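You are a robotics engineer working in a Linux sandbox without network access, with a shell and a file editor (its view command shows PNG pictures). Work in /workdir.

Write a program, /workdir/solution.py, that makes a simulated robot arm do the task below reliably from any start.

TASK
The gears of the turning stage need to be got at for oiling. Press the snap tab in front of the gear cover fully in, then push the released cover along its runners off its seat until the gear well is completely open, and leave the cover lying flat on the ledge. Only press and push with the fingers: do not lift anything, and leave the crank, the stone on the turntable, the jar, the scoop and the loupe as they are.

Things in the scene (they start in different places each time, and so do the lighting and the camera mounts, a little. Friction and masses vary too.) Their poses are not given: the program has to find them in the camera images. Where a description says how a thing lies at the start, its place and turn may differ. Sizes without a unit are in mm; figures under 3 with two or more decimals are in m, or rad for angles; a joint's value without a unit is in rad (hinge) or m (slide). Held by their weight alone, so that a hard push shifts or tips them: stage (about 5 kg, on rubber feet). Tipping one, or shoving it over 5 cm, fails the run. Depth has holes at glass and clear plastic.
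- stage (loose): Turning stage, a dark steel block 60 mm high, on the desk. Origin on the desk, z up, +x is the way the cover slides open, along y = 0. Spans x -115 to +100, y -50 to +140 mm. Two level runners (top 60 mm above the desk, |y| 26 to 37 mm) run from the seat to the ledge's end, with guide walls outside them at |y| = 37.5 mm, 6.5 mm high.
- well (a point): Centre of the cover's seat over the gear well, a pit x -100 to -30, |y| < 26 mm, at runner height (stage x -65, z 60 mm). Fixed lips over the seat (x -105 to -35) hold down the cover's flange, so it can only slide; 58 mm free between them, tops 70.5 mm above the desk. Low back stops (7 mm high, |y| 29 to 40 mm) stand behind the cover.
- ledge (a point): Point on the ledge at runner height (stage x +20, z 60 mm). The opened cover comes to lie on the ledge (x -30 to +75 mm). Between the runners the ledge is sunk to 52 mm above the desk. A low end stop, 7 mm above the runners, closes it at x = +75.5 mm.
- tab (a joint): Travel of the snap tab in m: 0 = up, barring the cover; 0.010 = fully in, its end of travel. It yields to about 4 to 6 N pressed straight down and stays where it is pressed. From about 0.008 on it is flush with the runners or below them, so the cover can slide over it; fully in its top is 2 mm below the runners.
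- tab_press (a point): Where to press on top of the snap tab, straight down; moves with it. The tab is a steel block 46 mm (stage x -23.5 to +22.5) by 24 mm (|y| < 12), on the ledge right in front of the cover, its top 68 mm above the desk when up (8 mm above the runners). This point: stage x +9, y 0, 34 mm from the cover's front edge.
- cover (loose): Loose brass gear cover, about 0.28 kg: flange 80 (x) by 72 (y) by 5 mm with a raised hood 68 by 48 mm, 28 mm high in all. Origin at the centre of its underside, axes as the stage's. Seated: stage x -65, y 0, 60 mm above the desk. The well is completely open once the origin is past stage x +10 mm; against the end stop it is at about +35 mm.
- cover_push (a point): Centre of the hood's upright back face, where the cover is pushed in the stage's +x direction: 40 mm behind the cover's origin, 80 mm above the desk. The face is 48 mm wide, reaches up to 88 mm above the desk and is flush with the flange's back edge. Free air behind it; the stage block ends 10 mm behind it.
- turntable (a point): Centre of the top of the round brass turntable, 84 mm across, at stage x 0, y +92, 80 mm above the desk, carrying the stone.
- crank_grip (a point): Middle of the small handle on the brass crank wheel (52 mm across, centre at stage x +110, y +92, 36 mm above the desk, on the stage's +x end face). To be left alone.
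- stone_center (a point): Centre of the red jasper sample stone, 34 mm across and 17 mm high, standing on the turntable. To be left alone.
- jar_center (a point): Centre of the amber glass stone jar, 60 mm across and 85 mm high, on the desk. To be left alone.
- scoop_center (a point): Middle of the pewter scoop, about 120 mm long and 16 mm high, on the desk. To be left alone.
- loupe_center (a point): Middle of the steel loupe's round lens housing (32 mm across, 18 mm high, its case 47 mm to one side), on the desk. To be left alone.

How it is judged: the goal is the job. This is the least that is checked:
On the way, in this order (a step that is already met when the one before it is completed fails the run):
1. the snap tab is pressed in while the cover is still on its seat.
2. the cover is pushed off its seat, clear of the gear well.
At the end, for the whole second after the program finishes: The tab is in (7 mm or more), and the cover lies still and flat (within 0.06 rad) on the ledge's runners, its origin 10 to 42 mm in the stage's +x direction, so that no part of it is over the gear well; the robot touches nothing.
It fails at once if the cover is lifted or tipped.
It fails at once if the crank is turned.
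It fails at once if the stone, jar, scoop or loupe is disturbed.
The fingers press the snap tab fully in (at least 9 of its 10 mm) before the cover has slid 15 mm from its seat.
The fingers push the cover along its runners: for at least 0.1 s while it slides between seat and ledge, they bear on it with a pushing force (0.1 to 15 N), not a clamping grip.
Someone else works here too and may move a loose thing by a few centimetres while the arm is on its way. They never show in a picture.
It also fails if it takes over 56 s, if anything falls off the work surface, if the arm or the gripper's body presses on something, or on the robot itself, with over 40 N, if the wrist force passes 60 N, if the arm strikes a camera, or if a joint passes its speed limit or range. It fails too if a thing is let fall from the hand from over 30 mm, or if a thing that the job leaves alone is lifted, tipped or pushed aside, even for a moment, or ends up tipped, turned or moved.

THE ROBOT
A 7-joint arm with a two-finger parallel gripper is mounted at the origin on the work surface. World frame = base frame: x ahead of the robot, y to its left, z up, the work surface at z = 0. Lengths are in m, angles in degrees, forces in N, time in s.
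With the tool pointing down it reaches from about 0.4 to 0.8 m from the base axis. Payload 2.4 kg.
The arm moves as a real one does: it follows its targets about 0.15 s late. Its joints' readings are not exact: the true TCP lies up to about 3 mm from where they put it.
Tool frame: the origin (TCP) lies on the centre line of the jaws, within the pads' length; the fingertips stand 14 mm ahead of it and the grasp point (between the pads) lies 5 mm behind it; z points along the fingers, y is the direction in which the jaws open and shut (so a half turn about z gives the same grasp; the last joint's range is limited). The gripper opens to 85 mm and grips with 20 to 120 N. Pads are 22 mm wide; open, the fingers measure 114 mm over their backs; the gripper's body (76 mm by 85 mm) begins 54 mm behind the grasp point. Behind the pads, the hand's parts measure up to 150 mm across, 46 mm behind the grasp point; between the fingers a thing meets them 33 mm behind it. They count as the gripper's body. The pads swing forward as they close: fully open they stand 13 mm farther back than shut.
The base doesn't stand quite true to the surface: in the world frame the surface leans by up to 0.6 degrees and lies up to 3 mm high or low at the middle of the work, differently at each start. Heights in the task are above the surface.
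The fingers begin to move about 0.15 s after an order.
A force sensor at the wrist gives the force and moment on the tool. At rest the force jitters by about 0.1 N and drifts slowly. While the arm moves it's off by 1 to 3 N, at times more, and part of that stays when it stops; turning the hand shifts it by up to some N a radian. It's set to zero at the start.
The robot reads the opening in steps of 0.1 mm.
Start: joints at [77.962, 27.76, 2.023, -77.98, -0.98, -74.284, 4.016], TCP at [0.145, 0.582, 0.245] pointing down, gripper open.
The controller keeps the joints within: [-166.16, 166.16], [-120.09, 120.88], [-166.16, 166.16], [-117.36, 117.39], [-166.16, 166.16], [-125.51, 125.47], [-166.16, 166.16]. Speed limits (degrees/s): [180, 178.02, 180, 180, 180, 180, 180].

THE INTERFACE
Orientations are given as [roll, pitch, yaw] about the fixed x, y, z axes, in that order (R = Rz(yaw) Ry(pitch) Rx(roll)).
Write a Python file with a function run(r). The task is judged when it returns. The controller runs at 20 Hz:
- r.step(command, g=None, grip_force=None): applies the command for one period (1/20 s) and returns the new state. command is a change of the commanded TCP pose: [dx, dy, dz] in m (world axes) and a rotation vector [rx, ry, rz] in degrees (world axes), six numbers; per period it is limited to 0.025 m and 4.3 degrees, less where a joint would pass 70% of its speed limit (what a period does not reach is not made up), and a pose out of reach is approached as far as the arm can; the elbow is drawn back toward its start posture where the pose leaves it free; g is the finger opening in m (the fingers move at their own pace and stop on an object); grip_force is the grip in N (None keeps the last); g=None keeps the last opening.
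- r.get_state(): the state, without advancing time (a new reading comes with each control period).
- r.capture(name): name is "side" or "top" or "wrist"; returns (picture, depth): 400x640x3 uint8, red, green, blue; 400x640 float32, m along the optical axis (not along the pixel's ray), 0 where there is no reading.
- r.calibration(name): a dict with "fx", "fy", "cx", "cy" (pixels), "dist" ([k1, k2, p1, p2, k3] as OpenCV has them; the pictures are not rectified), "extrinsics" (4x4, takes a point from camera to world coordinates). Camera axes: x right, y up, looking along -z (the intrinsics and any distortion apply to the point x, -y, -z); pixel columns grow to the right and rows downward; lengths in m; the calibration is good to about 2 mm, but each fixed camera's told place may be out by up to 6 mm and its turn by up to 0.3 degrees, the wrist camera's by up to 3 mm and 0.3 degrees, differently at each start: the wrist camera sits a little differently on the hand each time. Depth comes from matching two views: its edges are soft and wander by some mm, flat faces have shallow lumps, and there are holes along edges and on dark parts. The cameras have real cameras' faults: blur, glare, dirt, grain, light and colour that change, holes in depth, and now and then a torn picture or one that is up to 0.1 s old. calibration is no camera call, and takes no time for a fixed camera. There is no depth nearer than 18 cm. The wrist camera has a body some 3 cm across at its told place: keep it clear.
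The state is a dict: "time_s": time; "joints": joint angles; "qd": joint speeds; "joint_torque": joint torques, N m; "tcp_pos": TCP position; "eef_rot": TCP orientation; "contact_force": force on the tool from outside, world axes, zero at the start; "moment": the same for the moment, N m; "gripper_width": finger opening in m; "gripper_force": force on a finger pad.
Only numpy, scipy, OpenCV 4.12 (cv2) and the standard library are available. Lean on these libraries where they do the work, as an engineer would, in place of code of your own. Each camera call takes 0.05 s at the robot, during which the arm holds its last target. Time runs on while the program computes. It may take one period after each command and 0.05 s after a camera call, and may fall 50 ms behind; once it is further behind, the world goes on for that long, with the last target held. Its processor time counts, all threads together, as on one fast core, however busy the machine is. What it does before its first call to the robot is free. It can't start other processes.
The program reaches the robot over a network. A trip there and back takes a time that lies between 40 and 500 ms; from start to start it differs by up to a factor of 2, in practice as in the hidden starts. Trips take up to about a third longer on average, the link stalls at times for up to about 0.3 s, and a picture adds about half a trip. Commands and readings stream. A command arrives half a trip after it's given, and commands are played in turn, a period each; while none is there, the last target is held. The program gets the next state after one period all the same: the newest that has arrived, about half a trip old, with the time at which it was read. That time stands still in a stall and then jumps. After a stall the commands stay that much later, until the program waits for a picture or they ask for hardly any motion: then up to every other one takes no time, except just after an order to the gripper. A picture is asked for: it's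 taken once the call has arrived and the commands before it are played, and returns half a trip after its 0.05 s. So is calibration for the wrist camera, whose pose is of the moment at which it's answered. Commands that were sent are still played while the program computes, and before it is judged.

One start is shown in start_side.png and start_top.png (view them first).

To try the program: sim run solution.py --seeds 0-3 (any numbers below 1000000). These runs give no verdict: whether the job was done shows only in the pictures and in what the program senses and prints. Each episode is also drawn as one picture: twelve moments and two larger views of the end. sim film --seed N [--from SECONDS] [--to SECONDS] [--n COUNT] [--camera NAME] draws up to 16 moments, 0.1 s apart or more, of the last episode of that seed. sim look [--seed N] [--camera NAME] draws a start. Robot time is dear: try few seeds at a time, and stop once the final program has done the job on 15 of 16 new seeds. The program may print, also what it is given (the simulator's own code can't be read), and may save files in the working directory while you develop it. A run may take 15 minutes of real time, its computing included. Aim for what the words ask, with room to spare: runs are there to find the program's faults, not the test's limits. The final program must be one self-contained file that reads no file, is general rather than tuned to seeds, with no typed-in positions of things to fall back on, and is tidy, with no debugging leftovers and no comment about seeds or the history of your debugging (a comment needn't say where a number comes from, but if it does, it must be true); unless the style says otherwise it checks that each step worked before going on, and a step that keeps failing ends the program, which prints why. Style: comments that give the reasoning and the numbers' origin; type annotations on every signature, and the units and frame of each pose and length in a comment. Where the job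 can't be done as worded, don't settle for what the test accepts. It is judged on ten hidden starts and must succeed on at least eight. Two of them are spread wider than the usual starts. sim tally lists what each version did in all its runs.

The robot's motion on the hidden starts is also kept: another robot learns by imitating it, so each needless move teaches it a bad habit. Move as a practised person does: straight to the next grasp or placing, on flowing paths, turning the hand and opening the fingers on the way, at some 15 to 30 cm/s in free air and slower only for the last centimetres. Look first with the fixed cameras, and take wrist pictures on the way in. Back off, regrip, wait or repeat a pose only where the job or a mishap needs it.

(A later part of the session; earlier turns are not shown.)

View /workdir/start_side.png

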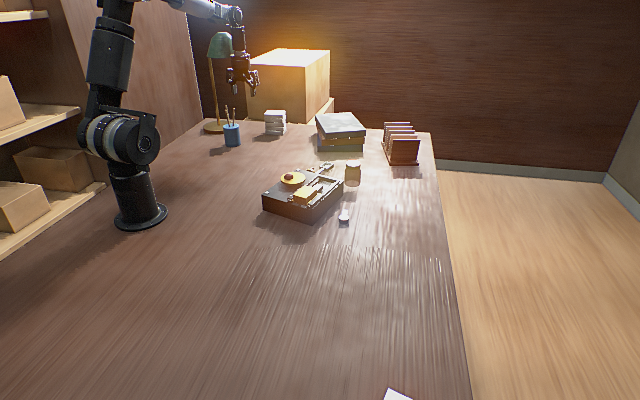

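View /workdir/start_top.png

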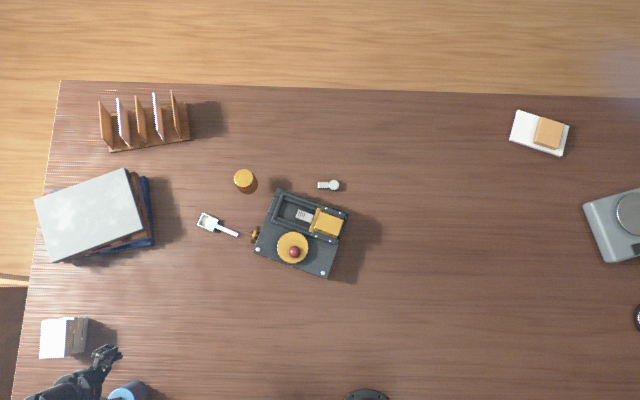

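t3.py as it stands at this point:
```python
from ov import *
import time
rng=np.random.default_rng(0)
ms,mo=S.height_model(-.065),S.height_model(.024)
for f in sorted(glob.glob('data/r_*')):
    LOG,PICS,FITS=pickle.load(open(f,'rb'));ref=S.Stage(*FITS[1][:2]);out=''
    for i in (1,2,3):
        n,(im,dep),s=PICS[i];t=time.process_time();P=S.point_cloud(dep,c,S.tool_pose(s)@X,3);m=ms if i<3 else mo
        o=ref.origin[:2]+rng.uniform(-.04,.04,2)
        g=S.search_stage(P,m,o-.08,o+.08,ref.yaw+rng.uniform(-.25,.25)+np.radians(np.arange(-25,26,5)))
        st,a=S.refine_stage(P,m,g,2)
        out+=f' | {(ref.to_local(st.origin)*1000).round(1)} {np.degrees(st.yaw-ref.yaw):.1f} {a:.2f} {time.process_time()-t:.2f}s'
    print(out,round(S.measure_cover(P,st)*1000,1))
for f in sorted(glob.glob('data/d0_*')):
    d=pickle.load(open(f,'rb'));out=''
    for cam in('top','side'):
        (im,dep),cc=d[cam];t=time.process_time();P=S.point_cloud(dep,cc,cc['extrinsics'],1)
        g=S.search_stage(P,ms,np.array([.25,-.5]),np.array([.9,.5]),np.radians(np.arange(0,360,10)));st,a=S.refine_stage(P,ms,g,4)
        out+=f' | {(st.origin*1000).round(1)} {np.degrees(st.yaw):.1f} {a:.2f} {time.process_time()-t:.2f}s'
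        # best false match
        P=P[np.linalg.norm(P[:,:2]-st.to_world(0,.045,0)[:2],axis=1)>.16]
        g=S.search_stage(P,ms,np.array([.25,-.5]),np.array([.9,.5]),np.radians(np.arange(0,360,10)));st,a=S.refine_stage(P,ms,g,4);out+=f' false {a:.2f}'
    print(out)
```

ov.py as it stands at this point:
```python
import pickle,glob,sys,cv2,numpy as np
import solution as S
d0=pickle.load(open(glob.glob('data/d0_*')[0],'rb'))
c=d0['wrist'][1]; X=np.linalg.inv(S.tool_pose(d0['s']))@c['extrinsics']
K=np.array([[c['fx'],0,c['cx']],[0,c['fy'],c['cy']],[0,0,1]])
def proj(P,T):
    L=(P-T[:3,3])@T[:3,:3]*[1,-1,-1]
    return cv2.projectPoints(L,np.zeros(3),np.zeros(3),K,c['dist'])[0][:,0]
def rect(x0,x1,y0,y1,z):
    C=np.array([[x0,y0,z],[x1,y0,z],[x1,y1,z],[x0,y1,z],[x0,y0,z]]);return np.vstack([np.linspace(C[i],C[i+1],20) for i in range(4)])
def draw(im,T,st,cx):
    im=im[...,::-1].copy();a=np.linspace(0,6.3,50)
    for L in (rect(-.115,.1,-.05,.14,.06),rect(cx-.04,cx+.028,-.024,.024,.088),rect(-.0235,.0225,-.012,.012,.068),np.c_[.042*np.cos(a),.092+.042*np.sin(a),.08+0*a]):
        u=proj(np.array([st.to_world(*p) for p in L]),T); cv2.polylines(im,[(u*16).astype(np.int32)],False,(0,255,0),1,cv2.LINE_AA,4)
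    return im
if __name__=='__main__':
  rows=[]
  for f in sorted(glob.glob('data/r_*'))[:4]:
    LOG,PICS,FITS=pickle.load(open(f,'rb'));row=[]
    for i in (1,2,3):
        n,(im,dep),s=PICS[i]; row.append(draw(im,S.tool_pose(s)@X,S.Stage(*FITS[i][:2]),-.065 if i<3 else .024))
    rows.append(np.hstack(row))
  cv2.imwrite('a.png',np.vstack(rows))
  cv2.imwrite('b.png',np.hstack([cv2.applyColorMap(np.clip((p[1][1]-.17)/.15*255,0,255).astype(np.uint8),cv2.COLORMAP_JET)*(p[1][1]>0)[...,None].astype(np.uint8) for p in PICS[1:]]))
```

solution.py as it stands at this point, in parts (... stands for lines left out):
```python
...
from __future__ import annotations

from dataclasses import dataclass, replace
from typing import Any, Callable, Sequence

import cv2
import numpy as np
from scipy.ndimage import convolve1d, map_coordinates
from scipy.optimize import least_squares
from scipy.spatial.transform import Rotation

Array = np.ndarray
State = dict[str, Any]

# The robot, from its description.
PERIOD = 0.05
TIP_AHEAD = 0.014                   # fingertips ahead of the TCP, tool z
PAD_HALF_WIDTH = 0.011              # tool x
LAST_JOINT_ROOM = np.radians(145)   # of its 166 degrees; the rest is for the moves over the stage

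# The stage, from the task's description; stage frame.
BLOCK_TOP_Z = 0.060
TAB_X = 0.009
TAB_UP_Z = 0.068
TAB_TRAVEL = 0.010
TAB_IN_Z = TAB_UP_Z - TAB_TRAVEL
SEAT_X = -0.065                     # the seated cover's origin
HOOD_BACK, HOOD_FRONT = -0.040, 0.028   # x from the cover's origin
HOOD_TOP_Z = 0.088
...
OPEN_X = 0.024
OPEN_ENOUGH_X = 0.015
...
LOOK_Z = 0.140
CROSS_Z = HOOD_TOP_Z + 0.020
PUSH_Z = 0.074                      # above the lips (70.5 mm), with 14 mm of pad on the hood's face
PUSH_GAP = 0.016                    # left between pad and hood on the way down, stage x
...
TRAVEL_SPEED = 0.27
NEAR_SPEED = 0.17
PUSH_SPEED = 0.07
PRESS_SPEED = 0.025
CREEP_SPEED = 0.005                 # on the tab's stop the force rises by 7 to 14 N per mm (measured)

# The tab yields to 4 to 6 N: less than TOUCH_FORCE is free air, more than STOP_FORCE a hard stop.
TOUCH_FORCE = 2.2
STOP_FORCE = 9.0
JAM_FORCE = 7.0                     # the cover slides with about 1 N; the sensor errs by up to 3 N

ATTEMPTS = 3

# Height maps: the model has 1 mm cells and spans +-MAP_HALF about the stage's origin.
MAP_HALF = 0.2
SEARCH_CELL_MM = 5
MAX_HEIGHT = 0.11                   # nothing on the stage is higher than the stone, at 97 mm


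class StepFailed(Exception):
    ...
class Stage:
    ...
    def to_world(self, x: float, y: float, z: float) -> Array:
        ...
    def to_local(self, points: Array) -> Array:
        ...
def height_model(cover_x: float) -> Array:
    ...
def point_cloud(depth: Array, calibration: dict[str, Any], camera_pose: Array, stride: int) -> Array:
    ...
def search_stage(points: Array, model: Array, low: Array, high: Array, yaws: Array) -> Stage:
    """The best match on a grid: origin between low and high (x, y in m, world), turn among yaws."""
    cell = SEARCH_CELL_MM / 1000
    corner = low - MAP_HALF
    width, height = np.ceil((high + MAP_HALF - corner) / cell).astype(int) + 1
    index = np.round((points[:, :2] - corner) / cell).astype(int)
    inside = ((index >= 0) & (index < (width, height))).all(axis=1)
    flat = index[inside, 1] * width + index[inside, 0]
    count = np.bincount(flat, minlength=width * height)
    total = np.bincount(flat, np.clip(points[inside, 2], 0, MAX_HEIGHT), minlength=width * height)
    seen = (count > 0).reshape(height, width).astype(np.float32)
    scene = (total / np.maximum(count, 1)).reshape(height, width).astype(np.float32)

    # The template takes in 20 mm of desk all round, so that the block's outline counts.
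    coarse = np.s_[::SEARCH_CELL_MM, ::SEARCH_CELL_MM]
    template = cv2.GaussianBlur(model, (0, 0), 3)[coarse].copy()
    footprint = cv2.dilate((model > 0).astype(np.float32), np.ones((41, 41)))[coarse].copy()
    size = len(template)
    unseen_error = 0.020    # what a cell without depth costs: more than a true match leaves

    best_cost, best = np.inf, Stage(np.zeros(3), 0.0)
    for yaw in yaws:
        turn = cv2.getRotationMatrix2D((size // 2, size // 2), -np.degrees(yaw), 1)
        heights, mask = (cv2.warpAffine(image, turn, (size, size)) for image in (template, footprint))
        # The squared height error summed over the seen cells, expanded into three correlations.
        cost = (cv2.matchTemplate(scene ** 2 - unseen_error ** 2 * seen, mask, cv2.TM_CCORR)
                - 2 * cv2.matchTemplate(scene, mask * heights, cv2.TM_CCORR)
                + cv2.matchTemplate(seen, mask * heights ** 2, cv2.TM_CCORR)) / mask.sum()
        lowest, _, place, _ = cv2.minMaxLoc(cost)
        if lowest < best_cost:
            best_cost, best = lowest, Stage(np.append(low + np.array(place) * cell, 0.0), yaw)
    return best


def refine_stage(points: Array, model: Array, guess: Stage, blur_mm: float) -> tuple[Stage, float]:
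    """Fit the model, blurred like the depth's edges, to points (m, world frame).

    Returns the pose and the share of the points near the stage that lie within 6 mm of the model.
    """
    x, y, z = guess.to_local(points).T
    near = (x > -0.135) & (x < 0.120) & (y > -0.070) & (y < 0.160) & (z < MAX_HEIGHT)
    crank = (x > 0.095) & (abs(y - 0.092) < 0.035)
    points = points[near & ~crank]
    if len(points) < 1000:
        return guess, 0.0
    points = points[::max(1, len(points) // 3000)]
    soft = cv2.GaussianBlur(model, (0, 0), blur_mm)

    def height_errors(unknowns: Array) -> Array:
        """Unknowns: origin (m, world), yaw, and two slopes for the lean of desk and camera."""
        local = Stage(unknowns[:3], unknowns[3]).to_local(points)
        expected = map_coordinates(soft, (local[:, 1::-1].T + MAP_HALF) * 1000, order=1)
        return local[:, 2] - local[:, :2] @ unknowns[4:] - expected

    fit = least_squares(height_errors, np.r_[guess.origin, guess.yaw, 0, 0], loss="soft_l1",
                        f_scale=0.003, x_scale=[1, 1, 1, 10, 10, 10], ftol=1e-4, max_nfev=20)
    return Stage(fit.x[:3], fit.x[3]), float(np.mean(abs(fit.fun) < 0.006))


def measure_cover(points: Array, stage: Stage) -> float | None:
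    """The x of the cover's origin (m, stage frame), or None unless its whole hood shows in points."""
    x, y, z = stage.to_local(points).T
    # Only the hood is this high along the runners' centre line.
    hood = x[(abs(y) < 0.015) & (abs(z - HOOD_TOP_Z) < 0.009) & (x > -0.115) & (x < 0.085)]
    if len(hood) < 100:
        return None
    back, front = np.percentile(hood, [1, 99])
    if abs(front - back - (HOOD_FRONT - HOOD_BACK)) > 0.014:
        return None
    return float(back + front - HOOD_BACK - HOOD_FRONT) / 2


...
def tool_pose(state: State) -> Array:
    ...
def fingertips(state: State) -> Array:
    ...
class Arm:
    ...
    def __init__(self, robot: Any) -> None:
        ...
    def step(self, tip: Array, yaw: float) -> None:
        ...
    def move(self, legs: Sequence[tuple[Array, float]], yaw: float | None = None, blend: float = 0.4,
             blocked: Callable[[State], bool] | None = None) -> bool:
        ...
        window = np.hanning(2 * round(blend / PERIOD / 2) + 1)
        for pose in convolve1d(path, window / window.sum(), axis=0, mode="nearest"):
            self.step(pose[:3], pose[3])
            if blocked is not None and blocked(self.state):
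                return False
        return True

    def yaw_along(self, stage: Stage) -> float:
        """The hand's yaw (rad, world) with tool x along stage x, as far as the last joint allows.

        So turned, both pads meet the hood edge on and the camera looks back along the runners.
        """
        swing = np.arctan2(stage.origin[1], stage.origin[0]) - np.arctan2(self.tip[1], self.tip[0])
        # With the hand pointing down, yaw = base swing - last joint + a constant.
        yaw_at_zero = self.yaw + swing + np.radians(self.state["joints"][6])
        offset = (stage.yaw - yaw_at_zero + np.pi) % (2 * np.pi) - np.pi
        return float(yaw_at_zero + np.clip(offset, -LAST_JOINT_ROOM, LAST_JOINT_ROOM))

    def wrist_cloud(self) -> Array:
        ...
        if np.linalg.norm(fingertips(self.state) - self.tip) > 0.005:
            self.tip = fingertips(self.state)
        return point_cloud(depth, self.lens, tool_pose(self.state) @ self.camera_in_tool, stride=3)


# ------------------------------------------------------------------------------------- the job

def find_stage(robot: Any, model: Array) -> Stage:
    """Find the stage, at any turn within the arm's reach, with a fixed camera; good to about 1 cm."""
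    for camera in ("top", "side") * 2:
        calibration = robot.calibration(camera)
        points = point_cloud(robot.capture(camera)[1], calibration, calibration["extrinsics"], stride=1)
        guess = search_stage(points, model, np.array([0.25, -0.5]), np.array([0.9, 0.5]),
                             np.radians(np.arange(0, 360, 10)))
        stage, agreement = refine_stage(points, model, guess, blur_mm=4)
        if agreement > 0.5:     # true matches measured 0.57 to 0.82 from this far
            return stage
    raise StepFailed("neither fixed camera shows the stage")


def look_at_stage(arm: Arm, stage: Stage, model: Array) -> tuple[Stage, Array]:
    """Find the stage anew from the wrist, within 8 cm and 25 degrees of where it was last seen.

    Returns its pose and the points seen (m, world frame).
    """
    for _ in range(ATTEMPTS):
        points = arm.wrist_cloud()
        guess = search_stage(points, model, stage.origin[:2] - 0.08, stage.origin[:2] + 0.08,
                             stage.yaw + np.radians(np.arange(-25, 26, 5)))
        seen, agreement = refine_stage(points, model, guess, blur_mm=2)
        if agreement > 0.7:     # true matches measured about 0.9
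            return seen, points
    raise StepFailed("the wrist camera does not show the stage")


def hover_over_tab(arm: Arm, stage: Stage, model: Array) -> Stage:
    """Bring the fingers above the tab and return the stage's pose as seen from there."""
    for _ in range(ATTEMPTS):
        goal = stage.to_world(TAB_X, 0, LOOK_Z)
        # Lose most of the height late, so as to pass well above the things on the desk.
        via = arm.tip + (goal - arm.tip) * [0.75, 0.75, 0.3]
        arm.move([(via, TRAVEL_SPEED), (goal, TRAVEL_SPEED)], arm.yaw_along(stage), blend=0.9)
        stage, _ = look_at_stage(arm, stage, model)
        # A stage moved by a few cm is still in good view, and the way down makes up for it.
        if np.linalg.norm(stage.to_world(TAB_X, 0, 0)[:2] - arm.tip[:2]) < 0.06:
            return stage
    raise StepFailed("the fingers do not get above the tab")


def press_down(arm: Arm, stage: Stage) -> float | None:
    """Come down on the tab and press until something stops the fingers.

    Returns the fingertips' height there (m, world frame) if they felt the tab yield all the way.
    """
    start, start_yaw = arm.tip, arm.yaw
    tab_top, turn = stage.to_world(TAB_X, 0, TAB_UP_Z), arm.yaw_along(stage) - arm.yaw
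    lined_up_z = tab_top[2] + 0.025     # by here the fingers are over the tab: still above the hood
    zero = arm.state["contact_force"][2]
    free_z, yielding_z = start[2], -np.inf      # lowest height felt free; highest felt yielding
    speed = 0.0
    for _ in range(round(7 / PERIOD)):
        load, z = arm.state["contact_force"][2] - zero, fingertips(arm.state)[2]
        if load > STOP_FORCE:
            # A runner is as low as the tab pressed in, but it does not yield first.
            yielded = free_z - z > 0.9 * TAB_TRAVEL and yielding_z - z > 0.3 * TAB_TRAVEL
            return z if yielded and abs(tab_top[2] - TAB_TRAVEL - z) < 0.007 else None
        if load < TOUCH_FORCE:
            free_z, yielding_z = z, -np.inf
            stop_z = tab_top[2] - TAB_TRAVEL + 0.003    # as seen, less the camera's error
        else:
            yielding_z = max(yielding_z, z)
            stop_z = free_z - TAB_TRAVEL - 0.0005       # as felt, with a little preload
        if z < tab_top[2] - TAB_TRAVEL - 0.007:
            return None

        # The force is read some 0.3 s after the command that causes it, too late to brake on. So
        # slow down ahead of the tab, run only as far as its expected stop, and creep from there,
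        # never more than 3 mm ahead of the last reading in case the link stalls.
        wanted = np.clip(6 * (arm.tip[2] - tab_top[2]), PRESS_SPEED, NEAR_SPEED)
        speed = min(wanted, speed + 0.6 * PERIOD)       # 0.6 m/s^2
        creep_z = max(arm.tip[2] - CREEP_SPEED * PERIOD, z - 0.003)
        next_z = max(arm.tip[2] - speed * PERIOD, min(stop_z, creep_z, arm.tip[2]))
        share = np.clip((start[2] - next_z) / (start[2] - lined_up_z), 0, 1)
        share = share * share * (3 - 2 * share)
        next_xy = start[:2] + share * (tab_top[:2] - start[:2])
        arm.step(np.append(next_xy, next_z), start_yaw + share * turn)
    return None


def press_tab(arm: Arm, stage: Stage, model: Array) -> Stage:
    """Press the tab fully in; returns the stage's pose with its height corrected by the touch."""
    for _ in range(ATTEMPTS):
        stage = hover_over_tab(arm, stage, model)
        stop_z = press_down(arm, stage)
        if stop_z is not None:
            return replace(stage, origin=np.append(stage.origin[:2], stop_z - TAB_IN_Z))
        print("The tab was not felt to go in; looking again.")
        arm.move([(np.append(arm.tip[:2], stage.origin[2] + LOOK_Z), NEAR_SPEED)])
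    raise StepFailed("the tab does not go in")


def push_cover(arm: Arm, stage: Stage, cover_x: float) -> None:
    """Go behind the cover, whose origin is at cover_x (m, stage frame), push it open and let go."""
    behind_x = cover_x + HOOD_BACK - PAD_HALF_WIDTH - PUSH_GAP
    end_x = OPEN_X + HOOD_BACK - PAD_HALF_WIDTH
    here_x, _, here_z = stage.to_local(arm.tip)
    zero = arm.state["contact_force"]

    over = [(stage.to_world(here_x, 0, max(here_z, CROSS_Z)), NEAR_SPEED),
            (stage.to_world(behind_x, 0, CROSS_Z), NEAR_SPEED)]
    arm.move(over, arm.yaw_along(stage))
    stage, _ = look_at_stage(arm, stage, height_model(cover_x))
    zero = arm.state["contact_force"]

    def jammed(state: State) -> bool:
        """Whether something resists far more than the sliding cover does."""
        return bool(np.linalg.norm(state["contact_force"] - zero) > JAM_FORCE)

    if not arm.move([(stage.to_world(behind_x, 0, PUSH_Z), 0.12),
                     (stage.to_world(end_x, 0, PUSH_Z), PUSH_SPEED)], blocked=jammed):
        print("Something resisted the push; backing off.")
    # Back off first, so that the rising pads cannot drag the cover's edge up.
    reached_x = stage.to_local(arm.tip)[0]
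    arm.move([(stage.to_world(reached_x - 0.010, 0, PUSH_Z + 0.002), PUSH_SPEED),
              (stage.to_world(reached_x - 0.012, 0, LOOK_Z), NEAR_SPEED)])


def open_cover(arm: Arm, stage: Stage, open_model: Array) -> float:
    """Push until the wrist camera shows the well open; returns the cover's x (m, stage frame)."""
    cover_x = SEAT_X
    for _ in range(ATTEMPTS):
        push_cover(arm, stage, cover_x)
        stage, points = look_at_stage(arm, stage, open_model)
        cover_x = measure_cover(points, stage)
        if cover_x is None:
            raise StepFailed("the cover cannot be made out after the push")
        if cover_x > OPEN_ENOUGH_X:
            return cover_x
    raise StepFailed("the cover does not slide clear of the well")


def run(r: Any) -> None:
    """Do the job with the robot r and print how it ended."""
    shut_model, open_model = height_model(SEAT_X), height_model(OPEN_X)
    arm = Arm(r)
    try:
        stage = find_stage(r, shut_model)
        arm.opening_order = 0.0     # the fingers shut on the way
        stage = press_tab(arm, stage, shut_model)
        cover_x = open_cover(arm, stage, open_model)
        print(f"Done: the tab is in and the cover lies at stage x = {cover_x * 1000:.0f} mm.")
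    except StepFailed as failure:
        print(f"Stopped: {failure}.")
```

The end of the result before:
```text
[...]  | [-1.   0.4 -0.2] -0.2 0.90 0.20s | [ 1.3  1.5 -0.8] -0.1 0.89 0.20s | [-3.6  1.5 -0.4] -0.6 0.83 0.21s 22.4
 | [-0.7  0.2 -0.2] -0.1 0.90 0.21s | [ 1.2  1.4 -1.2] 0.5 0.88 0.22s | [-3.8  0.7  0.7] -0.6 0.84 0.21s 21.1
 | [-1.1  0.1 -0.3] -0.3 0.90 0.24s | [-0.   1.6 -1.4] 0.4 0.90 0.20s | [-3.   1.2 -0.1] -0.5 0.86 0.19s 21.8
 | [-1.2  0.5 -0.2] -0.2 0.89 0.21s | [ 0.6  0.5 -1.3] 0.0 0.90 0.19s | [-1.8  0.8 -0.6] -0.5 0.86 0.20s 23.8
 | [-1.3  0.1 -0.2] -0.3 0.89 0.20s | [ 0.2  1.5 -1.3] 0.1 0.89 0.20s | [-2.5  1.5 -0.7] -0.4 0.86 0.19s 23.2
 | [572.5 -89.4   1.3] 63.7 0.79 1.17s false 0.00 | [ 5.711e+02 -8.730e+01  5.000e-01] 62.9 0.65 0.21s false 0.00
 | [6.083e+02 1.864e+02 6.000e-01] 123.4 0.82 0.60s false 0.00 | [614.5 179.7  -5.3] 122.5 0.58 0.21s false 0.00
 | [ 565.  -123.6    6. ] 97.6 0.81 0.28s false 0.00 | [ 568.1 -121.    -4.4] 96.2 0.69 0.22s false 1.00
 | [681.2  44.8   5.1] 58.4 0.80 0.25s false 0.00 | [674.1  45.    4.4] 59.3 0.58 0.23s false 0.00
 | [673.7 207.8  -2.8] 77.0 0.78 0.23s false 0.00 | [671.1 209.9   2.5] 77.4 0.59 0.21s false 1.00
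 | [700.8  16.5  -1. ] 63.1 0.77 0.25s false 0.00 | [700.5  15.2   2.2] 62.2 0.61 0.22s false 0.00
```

```bash
cd /workdir; python - <<'E'
s=open('solution.py').read()
def rep(a,b):
    global s
    assert s.count(a)==1,a
    s=s.replace(a,b)
rep("Returns the pose and the share of the points near the stage that lie within 6 mm of the model.","Returns the pose and the agreement: the share of the points on the stage within 6 mm of the model.")
rep("    points = points[::max(1, len(points) // 3000)]\n","    points = points[::max(1, len(points) // 2000)]\n")
rep('''    return Stage(fit.x[:3], fit.x[3]), float(np.mean(abs(fit.fun) < 0.006))
''','''    stage = Stage(fit.x[:3], fit.x[3])
    # Bare desk around a hole in the depth fits perfectly, so only the stage's own surface counts.
    on_stage = stage.to_local(points)[:, 2] - fit.fun > 0.04
    if on_stage.sum() < 300:
        return stage, 0.0
    return stage, float(np.mean(abs(fit.fun[on_stage]) < 0.006))
''')
rep("stride=3","stride=5")
rep('''    zero = arm.state["contact_force"]

    over = [(stage.to_world(here_x, 0, max(here_z, CROSS_Z)), NEAR_SPEED),
            (stage.to_world(behind_x, 0, CROSS_Z), NEAR_SPEED)]
    arm.move(over, arm.yaw_along(stage))
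    stage, _ = look_at_stage(arm, stage, height_model(cover_x))
    zero = arm.state["contact_force"]
''','''    arm.move([(stage.to_world(here_x, 0, max(here_z, CROSS_Z)), NEAR_SPEED),
              (stage.to_world(behind_x, 0, CROSS_Z), NEAR_SPEED)])

    # Had someone moved the stage meanwhile, the fingers could land on the hood: glance before
    # going down. This close much of the stage has no depth, so the earlier pose is the better
    # one unless the two differ by more than the glance's error of some 3 mm can explain.
    seen, _ = look_at_stage(arm, stage, height_model(cover_x))
    shift = seen.to_world(behind_x, 0, 0) - stage.to_world(behind_x, 0, 0)
    if np.linalg.norm(shift[:2]) > 0.007:
        stage = seen
        arm.move([(stage.to_world(behind_x, 0, CROSS_Z), NEAR_SPEED)], arm.yaw_along(stage))
    zero = arm.state["contact_force"]
''')
rep('''def push_cover(arm: Arm, stage: Stage, cover_x: float) -> None:
    """Go behind the cover, whose origin is at cover_x (m, stage frame), push it open and let go."""''','''def push_cover(arm: Arm, stage: Stage, cover_x: float) -> Stage:
    """Go behind the cover, whose origin is at cover_x (m, stage frame), push it open and let go.

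    Returns the stage's pose as last known.
    """''')
rep('''0, LOOK_Z), NEAR_SPEED)])


def open''','''0, LOOK_Z), NEAR_SPEED)])
    return stage


def open''')
rep("        push_cover(arm, stage, cover_x)","        stage = push_cover(arm, stage, cover_x)")
rep("(x > -0.115) & (x < 0.085)]\n    if len(hood) < 100","(x > -0.115) & (x < 0.085)]\n    if len(hood) < 60")
open('solution.py','w').write(s)
E
sed -i 's/@X,3)/@X,5)/; 1a cv2.setNumThreads(1)' t3.py; OMP_NUM_THREADS=1 OPENBLAS_NUM_THREADS=1 python t3.py
cat > t4.py <<'E'
from ov import *
f=sorted(glob.glob('data/r_*'))[3]
LOG,PICS,FITS=pickle.load(open(f,'rb'));st=S.Stage(*FITS[1][:2]);prev=None
for i,(cm,s) in enumerate(LOG):
    if i%2==0: print(round(s['time_s'],2),round(np.linalg.norm(cm[:3])*2000,1),(st.to_local(S.fingertips(s))*1000).round(1),s['contact_force'].round(1),round(s['gripper_force'],1))
E
python t4.py
```

```text
 | [-1.2  0.1 -0.2] -0.1 0.90 0.22s | [ 2.6  0.4 -1.1] 0.6 0.89 0.20s | [-3.   0.1 -0.5] -0.4 0.84 0.19s 21.1
 | [-1.1  0.2 -0.2] -0.0 0.90 0.20s | [ 1.1  1.  -0.7] 0.3 0.95 0.19s | [-2.6  1.1 -0.3] -0.6 0.83 0.19s 22.4
 | [-1.   0.2 -0.3] -0.1 0.90 0.21s | [ 0.   0.9 -0.2] 0.2 0.93 0.19s | [-1.7  1.1 -0.5] -0.3 0.85 0.19s 24.0
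 | [-1.2  0.4 -0.2] -0.3 0.90 0.20s | [ 1.2  1.9 -0.7] 0.2 0.89 0.18s | [-3.7  1.7 -0.3] -0.9 0.82 0.18s 22.8
 | [-0.9 -0.1 -0.2] -0.2 0.91 0.19s | [ 0.9  0.9 -1.4] 0.3 0.93 0.18s | [-3.8  0.5  0.7] -1.0 0.83 0.18s 19.4
 | [-1.2  0.3 -0.2] -0.1 0.90 0.21s | [-0.   1.5 -1.3] 0.2 0.96 0.19s | [-2.9  1.4 -0.2] -0.3 0.85 0.19s 22.3
 | [-0.8  0.5 -0.2] -0.2 0.90 0.21s | [ 0.8  0.6 -1.2] 0.2 0.92 0.20s | [-1.9  1.  -0.6] -0.2 0.86 0.20s 23.5
 | [-1.6  0.3 -0.3] -0.4 0.90 0.21s | [ 0.2  1.6 -1.5] 0.1 0.91 0.20s | [-2.5  1.7 -0.6] -0.2 0.85 0.21s 22.8
 | [572.6 -89.4   1.2] 63.8 0.85 0.45s false 0.00 | [ 5.711e+02 -8.730e+01  5.000e-01] 63.0 0.77 0.24s false 0.00
 | [6.082e+02 1.865e+02 6.000e-01] 123.4 0.86 0.32s false 0.00 | [614.5 179.7  -5.4] 122.5 0.70 0.20s false 0.00
 | [ 565.  -123.7    6.2] 97.7 0.84 0.22s false 0.00 | [ 568.  -120.9   -4.4] 96.2 0.78 0.22s false 0.00
 | [681.2  44.7   5. ] 58.3 0.85 0.22s false 0.00 | [674.1  44.9   4.4] 59.3 0.69 0.34s false 0.00
 | [673.8 207.7  -2.7] 77.0 0.82 0.41s false 0.00 | [671.1 209.9   2.5] 77.4 0.69 0.34s false 0.00
 | [700.8  16.4  -1.1] 63.1 0.81 0.28s false 0.00 | [700.4  15.1   2.2] 62.2 0.69 0.20s false 0.00
0.71 0.0 [412.1 681.2 234.4] [-0.  -0.  -0.1] 0.0
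0.78 0.4 [412.1 681.2 234.4] [-0.  -0.1 -0.1] 0.0
0.9 2.4 [412.1 681.2 234.4] [-0.1 -0.1  0. ] 0.0
0.91 6.4 [412.1 681.2 234.4] [ 0.1 -0.1  0. ] 0.0
1.11 12.0 [412.1 681.2 234.7] [0.1 0.1 0.1] 0.0
1.21 17.9 [412.1 681.2 235.1] [ 0.2  0.2 -0.1] 0.0
1.31 22.8 [411.4 680.1 235. ] [0.2 0.4 0.2] 0.0
1.41 25.8 [408.4 675.3 234.3] [-0.8 -0.1  0.2] 0.0
1.5 26.9 [403.4 666.8 233.6] [-0.3  0.4 -0. ] 0.0
1.6 27.0 [395.4 653.  233. ] [-0.6  0.  -0.2] 0.0
1.71 27.0 [384.  633.3 232.3] [-0.4  0.4  0.4] 0.0
1.8 27.0 [372.7 613.9 231.5] [-0.1  0.4  0.7] 0.0
1.91 27.0 [358.3 589.3 230.5] [-0.   0.5 -0.6] 0.0
2.01 27.0 [344.6 566.1 229.4] [-0.1  0.  -0.4] 0.0
2.1 27.0 [332.  544.9 228.4] [ 0.1  0.4 -0.3] 0.0
2.21 27.0 [317.1 519.7 227.2] [ 0.4 -0.4  0.3] 0.0
2.31 27.0 [303.4 496.6 226. ] [ 0.  -0.4 -0.6] 0.0
2.4 27.0 [290.8 475.3 225. ] [ 0.2  0.3 -0.3] 0.0
2.5 27.0 [277.  452.2 223.8] [0.6 0.3 0.7] 0.0
2.6 27.0 [263.3 429.  222.7] [ 0.3 -0.1  0.1] 0.0
2.7 27.0 [249.6 405.8 221.5] [ 0.1  0.  -0.2] 0.0
2.81 27.0 [234.7 380.8 220.3] [-0.   1.1 -0.8] 0.0
2.89 27.0 [223.3 361.5 220.1] [ 0.   0.2 -0. ] 0.0
2.98 27.0 [210.  340.6 218.7] [-0.1  0.7  0.1] 0.0
3.1 26.9 [193.5 313.9 216.9] [-0.5 -0.3 -0. ] 0.0
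3.21 26.9 [178.8 288.8 215.8] [-0.3 -0.3 -0.2] 0.0
3.3 26.8 [166.5 267.5 214.7] [-1.1  0.6 -0.5] 0.0
3.4 26.8 [153.1 244.1 213.5] [ 0.4 -0.  -0.3] 0.0
3.5 26.9 [139.4 221.  212. ] [-0.4  0.1 -0.2] 0.0
3.6 27.0 [125.7 197.8 209.7] [-0.   0.2 -0.1] 0.0
3.7 26.9 [111.1 174.4 206.5] [-0.7  0.1  1.4] 0.0
3.81 26.0 [ 96.1 150.1 201.3] [ 0.4 -0.4  0.7] 0.0
3.9 23.3 [ 83.8 129.9 195.7] [-0.1  0.1  0.6] 0.0
4.0 18.6 [ 70.6 107.6 188.7] [ 0.3  0.7 -0.3] 0.0
4.09 12.8 [ 58.5  87.3 182. ] [ 0.5  0.7 -0.3] 0.0
4.19 7.2 [ 45.6  65.5 174.5] [0.2 0.5 0. ] 0.0
4.3 2.9 [ 33.2  43.6 166.9] [-0.4  0.5  0.6] 0.0
4.4 0.6 [ 23.1  26.8 160.9] [ 0.1 -0.3  0. ] 0.0
4.51 0.0 [ 15.   13.5 156.1] [-0.4 -0.9 -0.1] 0.0
4.61 0.0 [ 11.4   5.9 153.3] [ 0.5 -0.7 -0.4] 0.0
5.18 6.0 [ 1.010e+01 -1.000e-01  1.505e+02] [-0.5  0.2 -0.2] 0.0
5.28 12.0 [ 10.   -0.2 150.7] [-0.4  0.1 -0.1] 0.0
5.38 17.0 [ 10.   -0.4 150.2] [-0.1  0.1 -0.1] 0.0
5.49 17.0 [ 10.2  -0.9 145.4] [-0.   0.5  0.5] 0.0
5.54 15.8 [ 10.1  -0.9 140.3] [-0.2  0.1  0.4] 0.0
5.69 7.7 [  9.4  -0.2 116.9] [-0.   0.  -0.3] 0.0
5.78 3.8 [  8.8   1.2 105.5] [-0.3  0.3 -1.3] 0.0
5.89 2.5 [ 9.  -0.6 99. ] [0.3 0.4 0.6] 0.0
5.98 2.5 [ 9.1 -0.7 88.9] [-0.3  0.7  0.2] 0.0
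6.08 2.5 [ 8.9  0.4 78.4] [-0.4  0.3 -0.4] 0.0
6.19 2.5 [ 8.9  0.3 72.6] [-0.3 -0.3 -0.4] 0.0
6.29 0.2 [ 9.   0.1 70.4] [-2.3  0.5  4. ] 2.1
6.39 0.0 [ 9.   0.1 68.2] [-2.9  0.8  4.5] 2.2
6.49 0.0 [ 9.   0.1 65.5] [-3.1  0.7  4.6] 2.2
6.58 0.0 [ 9.   0.1 63.2] [-2.8  0.7  4.3] 2.2
6.67 0.5 [ 9.   0.1 61.4] [-2.6  0.5  4. ] 2.1
6.79 0.0 [ 9.   0.  61.2] [-5.6  1.6 13.3] 6.6
6.88 2.7 [ 9.   0.  61.1] [-6.4  1.8 15.2] 7.5
6.94 10.6 [ 9.   0.  61.1] [-5.7  1.8 15.1] 7.5
7.08 16.4 [ 9.  0. 61.] [-6.1  1.8 17.6] 8.8
7.19 14.5 [ 9.   0.  61.1] [-5.3  1.5 13.3] 6.7
7.29 12.4 [ 9.1 -0.2 62. ] [ 0.  -0.4 -0.5] 0.0
7.39 16.4 [ 8.4  1.7 68.9] [-0.5  0.4 -1. ] 0.0
7.47 17.0 [ 8.4  1.  81.5] [ 0.   0.6 -0.7] 0.0
7.59 17.0 [  6.4  -0.7 100.1] [0.1 1.2 0.9] 0.0
7.69 17.0 [ -1.7  -1.7 109.4] [0.9 0.  0.9] 0.0
7.79 17.0 [-15.9  -1.2 111.6] [0.1 0.5 0.2] 0.0
7.88 17.0 [-31.9   0.  111.1] [-0.7 -0.1  0.1] 0.0
7.98 15.5 [-49.8  -0.  110.9] [-0.1 -0.9  0.1] 0.0
8.08 8.9 [-66.9  -0.2 111. ] [0.  0.5 0.1] 0.0
8.18 1.9 [-82.4  -0.2 111.2] [-0.3  0.5  0.2] 0.0
8.28 0.0 [-100.5   -0.2  111.2] [-0.3  0.1  0.5] 0.0
8.39 0.0 [-117.2   -0.2  111.3] [-0.7  0.3 -0.1] 0.0
8.94 0.4 [-131.5   -0.   111.3] [-0.4  0.   0.1] 0.0
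9.03 4.5 [-131.6   -0.   111.3] [-0.2 -0.   0.1] 0.0
9.14 10.1 [-1.318e+02 -1.000e-01  1.112e+02] [-0.1  0.   0.3] 0.0
9.24 11.7 [-131.9   -0.3  110.7] [-0.2 -0.1  0.1] 0.0
9.33 8.3 [-132.4   -0.6  108.1] [ 0.3 -0.6  0. ] 0.0
9.44 5.7 [-1.337e+02 -1.000e-01  9.860e+01] [-0.2 -0.4  0.2] 0.0
9.54 6.9 [-134.9    1.1   87.1] [-0.6  0.3 -0.2] 0.0
9.64 7.0 [-134.4    2.    78.2] [-0.4  0.3 -0.6] 0.0
9.74 7.0 [-131.     1.9   74.5] [-0.2 -0.4 -0.1] 0.0
9.83 7.0 [-125.     1.9   73.7] [-0.5  0.   0.4] 0.0
9.94 7.0 [-116.9    2.2   73.4] [-0.6 -0.1 -0.1] 0.0
10.03 7.0 [-110.2    1.6   73.6] [-0.9 -0.3 -0.7] 0.2
10.14 7.0 [-102.3    1.1   73.7] [-0.5 -0.5 -0.1] 0.2
10.23 7.0 [-95.8   1.1  73.7] [-0.5 -0.6  0.1] 0.2
10.33 7.0 [-88.8   1.1  73.7] [-0.2 -0.7 -0.4] 0.2
10.43 7.0 [-81.8   1.   73.7] [-0.1 -0.9 -0.5] 0.2
10.52 7.0 [-76.    0.9  73.7] [-0.2 -0.9 -0.4] 0.2
10.63 7.0 [-67.9   0.9  73.7] [-0.3 -0.4 -0.4] 0.2
10.74 6.8 [-60.4   0.8  73.7] [-0.2 -0.6  0.4] 0.2
10.83 4.8 [-54.4   0.7  73.8] [-0.8 -0.7 -0.4] 0.2
10.93 1.6 [-47.5   0.7  73.8] [-0.3 -0.2 -0.4] 0.2
11.04 0.1 [-40.2   0.6  73.8] [-0.8 -0.4 -0.7] 0.2
11.13 0.3 [-35.3   0.5  73.7] [ 0.3 -0.1  0.7] 0.2
11.22 2.6 [-32.8   0.5  73.8] [-0.2 -0.1  0.1] 0.2
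11.34 6.1 [-32.2   0.6  73.8] [-0.3 -0.5  0.3] 0.3
11.43 11.8 [-32.    0.6  73.7] [-0.3 -0.4  0.4] 0.3
11.54 16.5 [-33.1   0.4  74. ] [ 0.1  0.8 -0.5] 0.0
11.62 16.7 [-36.3   0.5  76.6] [ 0.1 -0.  -0.3] 0.0
11.73 12.2 [-40.8   2.1  85.6] [-0.3 -0.2 -0.6] 0.0
11.83 4.4 [-42.8   1.7 100.7] [-0.6  0.2 -0. ] 0.0
11.93 0.3 [-43.3   0.6 116.4] [ 0.1 -0.3 -0.3] 0.0
12.03 0.0 [-4.350e+01  1.000e-01  1.303e+02] [ 0.4 -0.1  0.6] 0.0
```

```bash
cd /workdir; OMP_NUM_THREADS=1 OPENBLAS_NUM_THREADS=1 python - <<'E'
from ov import *
import cProfile,pstats
cv2.setNumThreads(1)
LOG,PICS,FITS=pickle.load(open(sorted(glob.glob('data/r_*'))[0],'rb'));ref=S.Stage(*FITS[1][:2])
def f():
  for _ in range(10):
    m=S.height_model(-.065);n,(im,dep),s=PICS[1];P=S.point_cloud(dep,c,S.tool_pose(s)@X,5);o=ref.origin[:2]
    g=S.search_stage(P,m,o-.08,o+.08,ref.yaw+np.radians(np.arange(-25,26,5)));S.refine_stage(P,m,g,2)
cProfile.run('f()','pp');pstats.Stats('pp').sort_stats('tottime').print_stats(8)
E
```

```text
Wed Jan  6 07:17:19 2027    pp

         55840 function calls (55722 primitive calls) in 2.348 seconds

   Ordered by: internal time
   List reduced from 228 to 8 due to restriction <8>

   ncalls  tottime  percall  cumtime  percall filename:lineno(function)
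      330    1.659    0.005    1.659    0.005 {matchTemplate}
      510    0.138    0.000    0.138    0.000 {built-in method scipy.ndimage._nd_image.geometric_transform}
       10    0.075    0.008    0.117    0.012 /workdir/solution.py:93(height_model)
      530    0.062    0.000    0.068    0.000 /workdir/solution.py:86(to_local)
      510    0.045    0.000    0.272    0.001 /workdir/solution.py:185(height_errors)
       10    0.037    0.004    1.761    0.176 /workdir/solution.py:137(search_stage)
       20    0.021    0.001    0.021    0.001 {GaussianBlur}
```

```bash
cd /workdir; python - <<'E'
s=open('solution.py').read()
def rep(a,b):
    global s
    assert s.count(a)==1,a
    s=s.replace(a,b)
rep('''        # The squared height error summed over the seen cells, expanded into three correlations.
        cost = (cv2.matchTemplate(scene ** 2 - unseen_error ** 2 * seen, mask, cv2.TM_CCORR)
                - 2 * cv2.matchTemplate(scene, mask * heights, cv2.TM_CCORR)
                + cv2.matchTemplate(seen, mask * heights ** 2, cv2.TM_CCORR)) / mask.sum()
        lowest, _, place, _ = cv2.minMaxLoc(cost)
''','''        model_terms = fft.rfft2(np.stack([mask, mask * heights, mask * heights ** 2]), padded)
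        cost = fft.irfft2((scene_terms * model_terms.conj()).sum(axis=0), padded) / mask.sum()
        lowest, _, place, _ = cv2.minMaxLoc(cost[:height - size + 1, :width - size + 1])
''')
rep('''more than a true match leaves

''','''more than a true match leaves

    # The mean squared height error at every shift expands into three correlations, done by FFT.
    padded = [fft.next_fast_len(int(length), real=True) for length in (height, width)]
    scene_terms = fft.rfft2(np.stack([scene ** 2 - unseen_error ** 2 * seen, -2 * scene, seen]), padded)
''')
rep("from scipy.ndimage","from scipy import fft\nfrom scipy.ndimage")
rep("true matches measured 0.57 to 0.82 from this far","true matches measured about 0.7 to 0.85 from this far")
rep("agreement > 0.5:     #","agreement > 0.55:    #")
rep("agreement > 0.7:     # true matches measured about 0.9","agreement > 0.65:    # true matches measured about 0.8 to 0.95")
rep("abs(tab_top[2] - TAB_TRAVEL - z) < 0.007","abs(tab_top[2] - TAB_TRAVEL - z) < HEIGHT_ERROR")
rep("z < tab_top[2] - TAB_TRAVEL - 0.007","z < tab_top[2] - TAB_TRAVEL - HEIGHT_ERROR")
rep("ATTEMPTS = 3\n","HEIGHT_ERROR = 0.009                # seen against felt: 3 mm each for mount, joints and depth\nATTEMPTS = 3\n")
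open('solution.py','w').write(s)
E
OMP_NUM_THREADS=1 OPENBLAS_NUM_THREADS=1 python t3.py
# fault injection
cat > inj.py <<'E'

_fs=find_stage;_pt=press_tab;_pc=push_cover;_pd2=press_down
MODE=[0];CALLS={'pd':0,'pc':0}
def find_stage(r,m):
    st=_fs(r,m);MODE[0]=int(np.argmin([abs(st.origin[0]-x) for x in (.564,.702,.675,.6365)]));print('mode',MODE[0])
    if MODE[0]==0: return Stage(st.origin+[.035,-.03,0],st.yaw+.2)
    if MODE[0]==3: globals()['LAST_JOINT_ROOM']=np.radians(62)
    return st
def press_down(arm,st):
    CALLS['pd']+=1
    if MODE[0]==1 and CALLS['pd']==1: st=Stage(st.to_world(0,-.027,0),st.yaw)
    return _pd2(arm,st)
def press_tab(a,st,m):
    st=_pt(a,st,m)
    return Stage(st.to_world(.025,-.015,0),st.yaw+.08) if MODE[0]==0 else st
def push_cover(a,st,cx):
    CALLS['pc']+=1;print('push from',cx)
    globals()['OPEN_X']=-.01 if MODE[0]==2 and CALLS['pc']==1 else .024
    return _pc(a,st,cx)
E
cat solution.py dbg_tail.py inj.py > dbg2.py; sim run dbg2.py --seeds 3-6
```

```text
 | [-1.2  0.1 -0.2] -0.1 0.90 0.06s | [ 2.6  0.4 -1.1] 0.6 0.89 0.04s | [-3.   0.1 -0.5] -0.4 0.84 0.04s 21.1
 | [-1.1  0.2 -0.2] -0.0 0.90 0.05s | [ 1.1  1.  -0.7] 0.3 0.95 0.04s | [-2.6  1.1 -0.3] -0.6 0.83 0.04s 22.4
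 | [-1.   0.2 -0.3] -0.1 0.90 0.05s | [ 0.   0.9 -0.2] 0.2 0.93 0.03s | [-1.7  1.1 -0.5] -0.3 0.85 0.05s 24.0
 | [-1.2  0.4 -0.2] -0.3 0.90 0.05s | [ 1.2  1.9 -0.7] 0.2 0.89 0.04s | [-3.7  1.7 -0.3] -0.9 0.82 0.04s 22.8
 | [-0.9 -0.1 -0.2] -0.2 0.91 0.04s | [ 0.9  0.9 -1.4] 0.3 0.93 0.04s | [-3.8  0.5  0.7] -1.0 0.83 0.04s 19.4
 | [-1.2  0.3 -0.2] -0.1 0.90 0.06s | [-0.   1.5 -1.3] 0.2 0.96 0.04s | [-2.9  1.4 -0.2] -0.3 0.85 0.04s 22.3
 | [-0.8  0.5 -0.2] -0.2 0.90 0.05s | [ 0.8  0.6 -1.2] 0.2 0.92 0.04s | [-1.9  1.  -0.6] -0.2 0.86 0.04s 23.5
 | [-1.6  0.3 -0.3] -0.4 0.90 0.05s | [ 0.2  1.6 -1.5] 0.1 0.91 0.05s | [-2.5  1.7 -0.6] -0.2 0.85 0.03s 22.8
 | [572.6 -89.4   1.2] 63.8 0.85 0.39s false 0.00 | [ 5.711e+02 -8.730e+01  5.000e-01] 63.0 0.77 0.18s false 0.00
 | [6.082e+02 1.865e+02 6.000e-01] 123.4 0.86 0.25s false 0.00 | [614.5 179.7  -5.4] 122.5 0.70 0.17s false 0.00
 | [ 565.  -123.7    6.2] 97.7 0.84 0.19s false 0.00 | [ 568.  -120.9   -4.4] 96.2 0.78 0.19s false 0.00
 | [681.2  44.7   5. ] 58.3 0.85 0.19s false 0.00 | [674.1  44.9   4.4] 59.3 0.69 0.17s false 0.00
 | [673.8 207.7  -2.7] 77.0 0.82 0.18s false 0.00 | [671.1 209.9   2.5] 77.4 0.69 0.17s false 0.00
 | [700.8  16.4  -1.1] 63.1 0.81 0.20s false 0.00 | [700.4  15.1   2.2] 62.2 0.69 0.17s false 0.00
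seed 3: ran (14.18 s, 0.35 s of it while the program computed)
  peaks (forces smoothed over 0.04 s; joint_speed as a share of its limit): {'wrist_N': 19.03, 'joint_speed': 0.26}
  printed:
    t=0.3 top d=[ 563.9 -123.5    6.4] yaw=97.9 agree=0.84
    mode 0
    t=5.1 wrist d=[ 2.4 -1.5 -8.8] yaw=97.1 agree=0.91
    press 57.1 s 1.8
    push from -0.065
    t=8.7 wrist d=[ 0.7  0.3 -0.4] yaw=97.1 agree=0.91
    t=12.8 wrist d=[-0.4  0.5  0.5] yaw=97.4 agree=0.87
    Done: the tab is in and the cover lies at stage x = 27 mm.
seed 4: ran (16.67 s, 0.18 s of it while the program computed)
  peaks (forces smoothed over 0.04 s; joint_speed as a share of its limit): {'wrist_N': 20.14, 'joint_speed': 0.16}
  printed:
    t=0.2 top d=[ 7.015e+02  1.650e+01 -4.000e-01] yaw=63.0 agree=0.82
    mode 1
    t=4.7 wrist d=[ 0.  -4.8 -1.3] yaw=62.8 agree=0.90
    press None s 1.35
    The tab was not felt to go in; looking again.
    t=8.2 wrist d=[-0.3  0.5  0.1] yaw=62.8 agree=0.89
    press 61.5 s 1.85
    push from -0.065
    t=11.9 wrist d=[ 1.7  0.5 -1.3] yaw=63.1 agree=0.93
    t=15.3 wrist d=[-1.1 -0.   0.9] yaw=63.0 agree=0.87
    Done: the tab is in and the cover lies at stage x = 25 mm.
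seed 5: ran (16.07 s, 0.33 s of it while the program computed)
  peaks (forces smoothed over 0.04 s; joint_speed as a share of its limit): {'wrist_N': 18.28, 'joint_speed': 0.16}
  printed:
    t=0.3 top d=[674.3 206.8  -2.7] yaw=76.8 agree=0.82
    mode 2
    t=4.2 wrist d=[-0.1 -2.2 -0.1] yaw=76.5 agree=0.90
    press 60.2 s 2.05
    push from -0.065
    t=8.2 wrist d=[ 0.7 -0.3 -0.9] yaw=76.5 agree=0.94
    t=11.1 wrist d=[-1.9  0.9  0.5] yaw=76.3 agree=0.73
    push from -0.007425291941279336
    t=12.0 wrist d=[ 2.  -0.7 -0.1] yaw=77.1 agree=0.81
    t=14.7 wrist d=[-0.3  0.7  0.3] yaw=77.1 agree=0.87
    Done: the tab is in and the cover lies at stage x = 24 mm.
seed 6: ran (13.82 s, 0.17 s of it while the program computed)
  peaks (forces smoothed over 0.04 s; joint_speed as a share of its limit): {'wrist_N': 17.56, 'joint_speed': 0.18}
  printed:
    t=0.3 top d=[636.6 -73.7   8.3] yaw=82.7 agree=0.85
    mode 3
    t=5.0 wrist d=[ 0.3 -3.1 -5.7] yaw=82.8 agree=0.90
    press 56.6 s 1.9
    push from -0.065
    t=8.8 wrist d=[ 1.2  1.1 -1.1] yaw=83.1 agree=0.89
    t=12.4 wrist d=[-1.3  0.5  1.1] yaw=83.1 agree=0.84
    Done: the tab is in and the cover lies at stage x = 26 mm.
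seed 3 drawn, picture: /workdir/pics/film_21_3.png
seed 4 drawn, picture: /workdir/pics/film_21_4.png
seed 5 drawn, picture: /workdir/pics/film_21_5.png
seed 6 drawn, picture: /workdir/pics/film_21_6.png
4 run
```

```bash
cd /workdir; python - <<'E'
s=open('solution.py').read()
def rep(a,b):
    global s
    assert s.count(a)==1,a
    s=s.replace(a,b)
rep('''def measure_cover(''','''def measure_tab(points: Array, stage: Stage) -> float:
    """The travel (m) that the tab has left, from points (m, world frame); all of it if in doubt."""
    x, y, z = stage.to_local(points).T
    top = z[(x > -0.005) & (x < 0.018) & (abs(y) < 0.007)]      # clear of its soft edges
    if len(top) < 10 or np.median(top) > TAB_UP_Z - 0.003:      # up, within the depth's lumps
        return TAB_TRAVEL
    return max(0.0, float(np.median(top)) - TAB_IN_Z)


def measure_cover(''')
rep('''model: Array) -> Stage:
    """Bring the fingers above the tab and return the stage's pose as seen from there."""''','''model: Array) -> tuple[Stage, Array]:
    """Bring the fingers above the tab; returns the stage's pose and the points (m, world) seen."""''')
rep("        stage, _ = look_at_stage(arm, stage, model)\n        # A stage","        stage, points = look_at_stage(arm, stage, model)\n        # A stage")
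rep('''< 0.06:
            return stage
''','''< 0.06:
            return stage, points
''')
a=s.index("def press_down(");b=s.index("        # The force is read some")
s=s[:a]+'''def press_down(arm: Arm, stage: Stage, travel: float) -> float | None:
    """Come down on the tab, which has travel (m) left, and press until something stops the fingers.

    Returns the fingertips' height there (m, world frame) if that was the tab's end of travel.
    """
    start, start_yaw = arm.tip, arm.yaw
    tab_top = stage.to_world(TAB_X, 0, TAB_IN_Z + travel)
    bottom_z = tab_top[2] - travel
    turn = arm.yaw_along(stage) - arm.yaw
    lined_up_z = stage.origin[2] + HOOD_TOP_Z + 0.005   # by here the fingers are over the tab
    zero = arm.state["contact_force"][2]
    free_z, yielding_z = start[2], -np.inf      # world heights: last felt free, first felt yielding
    speed = 0.0
    for _ in range(round(7 / PERIOD)):
        load, z = arm.state["contact_force"][2] - zero, fingertips(arm.state)[2]
        if load > STOP_FORCE:
            # A runner is about as low as the tab pressed in, but it does not yield first. A tab
            # that was seen to be nearly in already has no yielding left to feel.
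            yielded = free_z - z > 0.9 * travel and yielding_z - z > 0.3 * travel
            return z if (yielded or travel < 0.004) and abs(z - bottom_z) < HEIGHT_ERROR else None
        if z < bottom_z - HEIGHT_ERROR:
            return None
        if load < TOUCH_FORCE:
            free_z, yielding_z = z, -np.inf
        else:
            yielding_z = max(yielding_z, z)
        if load >= TOUCH_FORCE and abs(free_z - tab_top[2]) < 0.005:
            stop_z = free_z - travel - 0.0005   # as felt, with a little preload
        else:
            stop_z = bottom_z + 0.003           # as seen, less the camera's error

'''+s[b:]
rep('''        stage = hover_over_tab(arm, stage, model)
        stop_z = press_down(arm, stage)
''','''        stage, points = hover_over_tab(arm, stage, model)
        stop_z = press_down(arm, stage, measure_tab(points, stage))
''')
rep('''        print("The tab was not felt to go in; looking again.")
''','''        print("The tab was not felt to go in; looking again.")
        arm.give_way()
''')
rep('''    def yaw_along(''','''    def give_way(self) -> None:
        """Take the target back to where the fingers are, so that they stop pressing."""
        self.step(fingertips(self.state), self.yaw)

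    def yaw_along(''')
a=s.index('        print("Something resisted');b=s.index("        cover_x = measure_cover(")
s=s[:a]+'''        print("Something resisted the push; backing off.")
        arm.give_way()
    # Back off first, so that the rising pads cannot drag the cover's edge up.
    x, _, z = stage.to_local(arm.tip)
    arm.move([(stage.to_world(x - 0.010, 0, z + 0.002), PUSH_SPEED),
              (stage.to_world(x - 0.012, 0, LOOK_Z), NEAR_SPEED)])
    return stage, max(cover_x, x + PAD_HALF_WIDTH - HOOD_BACK)


def open_cover(arm: Arm, stage: Stage) -> float:
    """Push until the wrist camera shows the well open; returns the cover's x (m, stage frame)."""
    cover_x = SEAT_X
    for _ in range(ATTEMPTS):
        stage, expected_x = push_cover(arm, stage, cover_x)
        stage, points = look_at_stage(arm, stage, height_model(expected_x))
'''+s[b:]
rep("cover_x: float) -> Stage:","cover_x: float) -> tuple[Stage, float]:")
rep("Returns the stage's pose as last known.","Returns the stage's pose as last known and the x at which the cover should now lie.")
rep("shut_model, open_model = height_model(SEAT_X), height_model(OPEN_X)","shut_model = height_model(SEAT_X)")
rep("open_cover(arm, stage, open_model)","open_cover(arm, stage)")
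open('solution.py','w').write(s)
E
sed -i 's/def press_down(arm,st):/def press_down(arm,st,tr):/; s/_pd(arm,st)/_pd(arm,st,tr)/; s/print(.press.,/print("press",tr,/' dbg_tail.py
cat > inj.py <<'E'

_fs=find_stage;_pd2=press_down;_mv=Arm.move
MODE=[0];CALLS={'pd':0,'j':0}
def find_stage(r,m):
    st=_fs(r,m);MODE[0]=int(np.argmin([abs(st.origin[0]-x) for x in (.564,.702)]));print('mode',MODE[0]);return st
def press_down(arm,st,tr):
    CALLS['pd']+=1
    z=_pd2(arm,st,tr)
    return None if MODE[0]==0 and CALLS['pd']==1 else z
def mv(self,legs,yaw=None,blend=.4,blocked=None):
    def b(s):
        CALLS['j']+=1; return blocked(s) or (MODE[0]==1 and CALLS['j']==22)
    return _mv(self,legs,yaw,blend,b if blocked else None)
Arm.move=mv
E
cat solution.py dbg_tail.py inj.py > dbg2.py; sim run dbg2.py --seeds 3-4
python - <<'E'
from ov import *
for f in sorted(glob.glob('data/r_*')):
    LOG,PICS,FITS=pickle.load(open(f,'rb'));st=S.Stage(*FITS[1][:2]);x,y,z=st.to_local(FITS[1][2]).T
    t=z[(x > -0.005) & (x < 0.018) & (abs(y) < 0.007)];print(len(t),np.median(t).round(4),end='; ')
E
```

```text
seed 3: ran (18.07 s, 0.29 s of it while the program computed)
  peaks (forces smoothed over 0.04 s; joint_speed as a share of its limit): {'wrist_N': 19.16, 'joint_speed': 0.25}
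  printed:
    t=0.3 top d=[ 563.9 -123.5    6.4] yaw=97.9 agree=0.84
    mode 0
    t=4.9 wrist d=[ 1.5 -1.6 -8.9] yaw=97.1 agree=0.91
    press 0.01 57.1 s 1.85
    The tab was not felt to go in; looking again.
    t=9.0 wrist d=[-0.3 -0.   0.2] yaw=97.3 agree=0.90
    press 0.0 57.0 s 2.25
    t=13.2 wrist d=[ 3.7  1.3 -0.6] yaw=98.2 agree=0.87
    t=16.7 wrist d=[-2.4 -0.4  0.6] yaw=97.3 agree=0.87
    Done: the tab is in and the cover lies at stage x = 24 mm.
seed 4: ran (15.97 s, 0.18 s of it while the program computed)
  peaks (forces smoothed over 0.04 s; joint_speed as a share of its limit): {'wrist_N': 15.59, 'joint_speed': 0.16}
  printed:
    t=0.2 top d=[ 7.015e+02  1.650e+01 -4.000e-01] yaw=63.0 agree=0.82
    mode 1
    t=4.7 wrist d=[ 0.  -4.8 -1.3] yaw=62.8 agree=0.90
    press 0.01 61.6 s 1.75
    t=8.3 wrist d=[ 1.2  1.  -1. ] yaw=62.9 agree=0.93
    Something resisted the push; backing off.
    t=10.7 wrist d=[0.9 1.3 1.2] yaw=63.8 agree=0.86
    t=11.6 wrist d=[-1.3 -2.  -1.1] yaw=62.7 agree=0.90
    t=14.6 wrist d=[-0.2  0.9  0.7] yaw=63.1 agree=0.86
    Done: the tab is in and the cover lies at stage x = 27 mm.
seed 3 drawn, picture: /workdir/pics/film_23_3.png
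seed 4 drawn, picture: /workdir/pics/film_23_4.png
2 run
81 0.0675; 30 0.068; 78 0.0675; 98 0.0676; 79 0.0678; 30 0.0679; 85 0.0677; 36 0.0681; 91 0.0679; 33 0.068; 95 0.0676;
```

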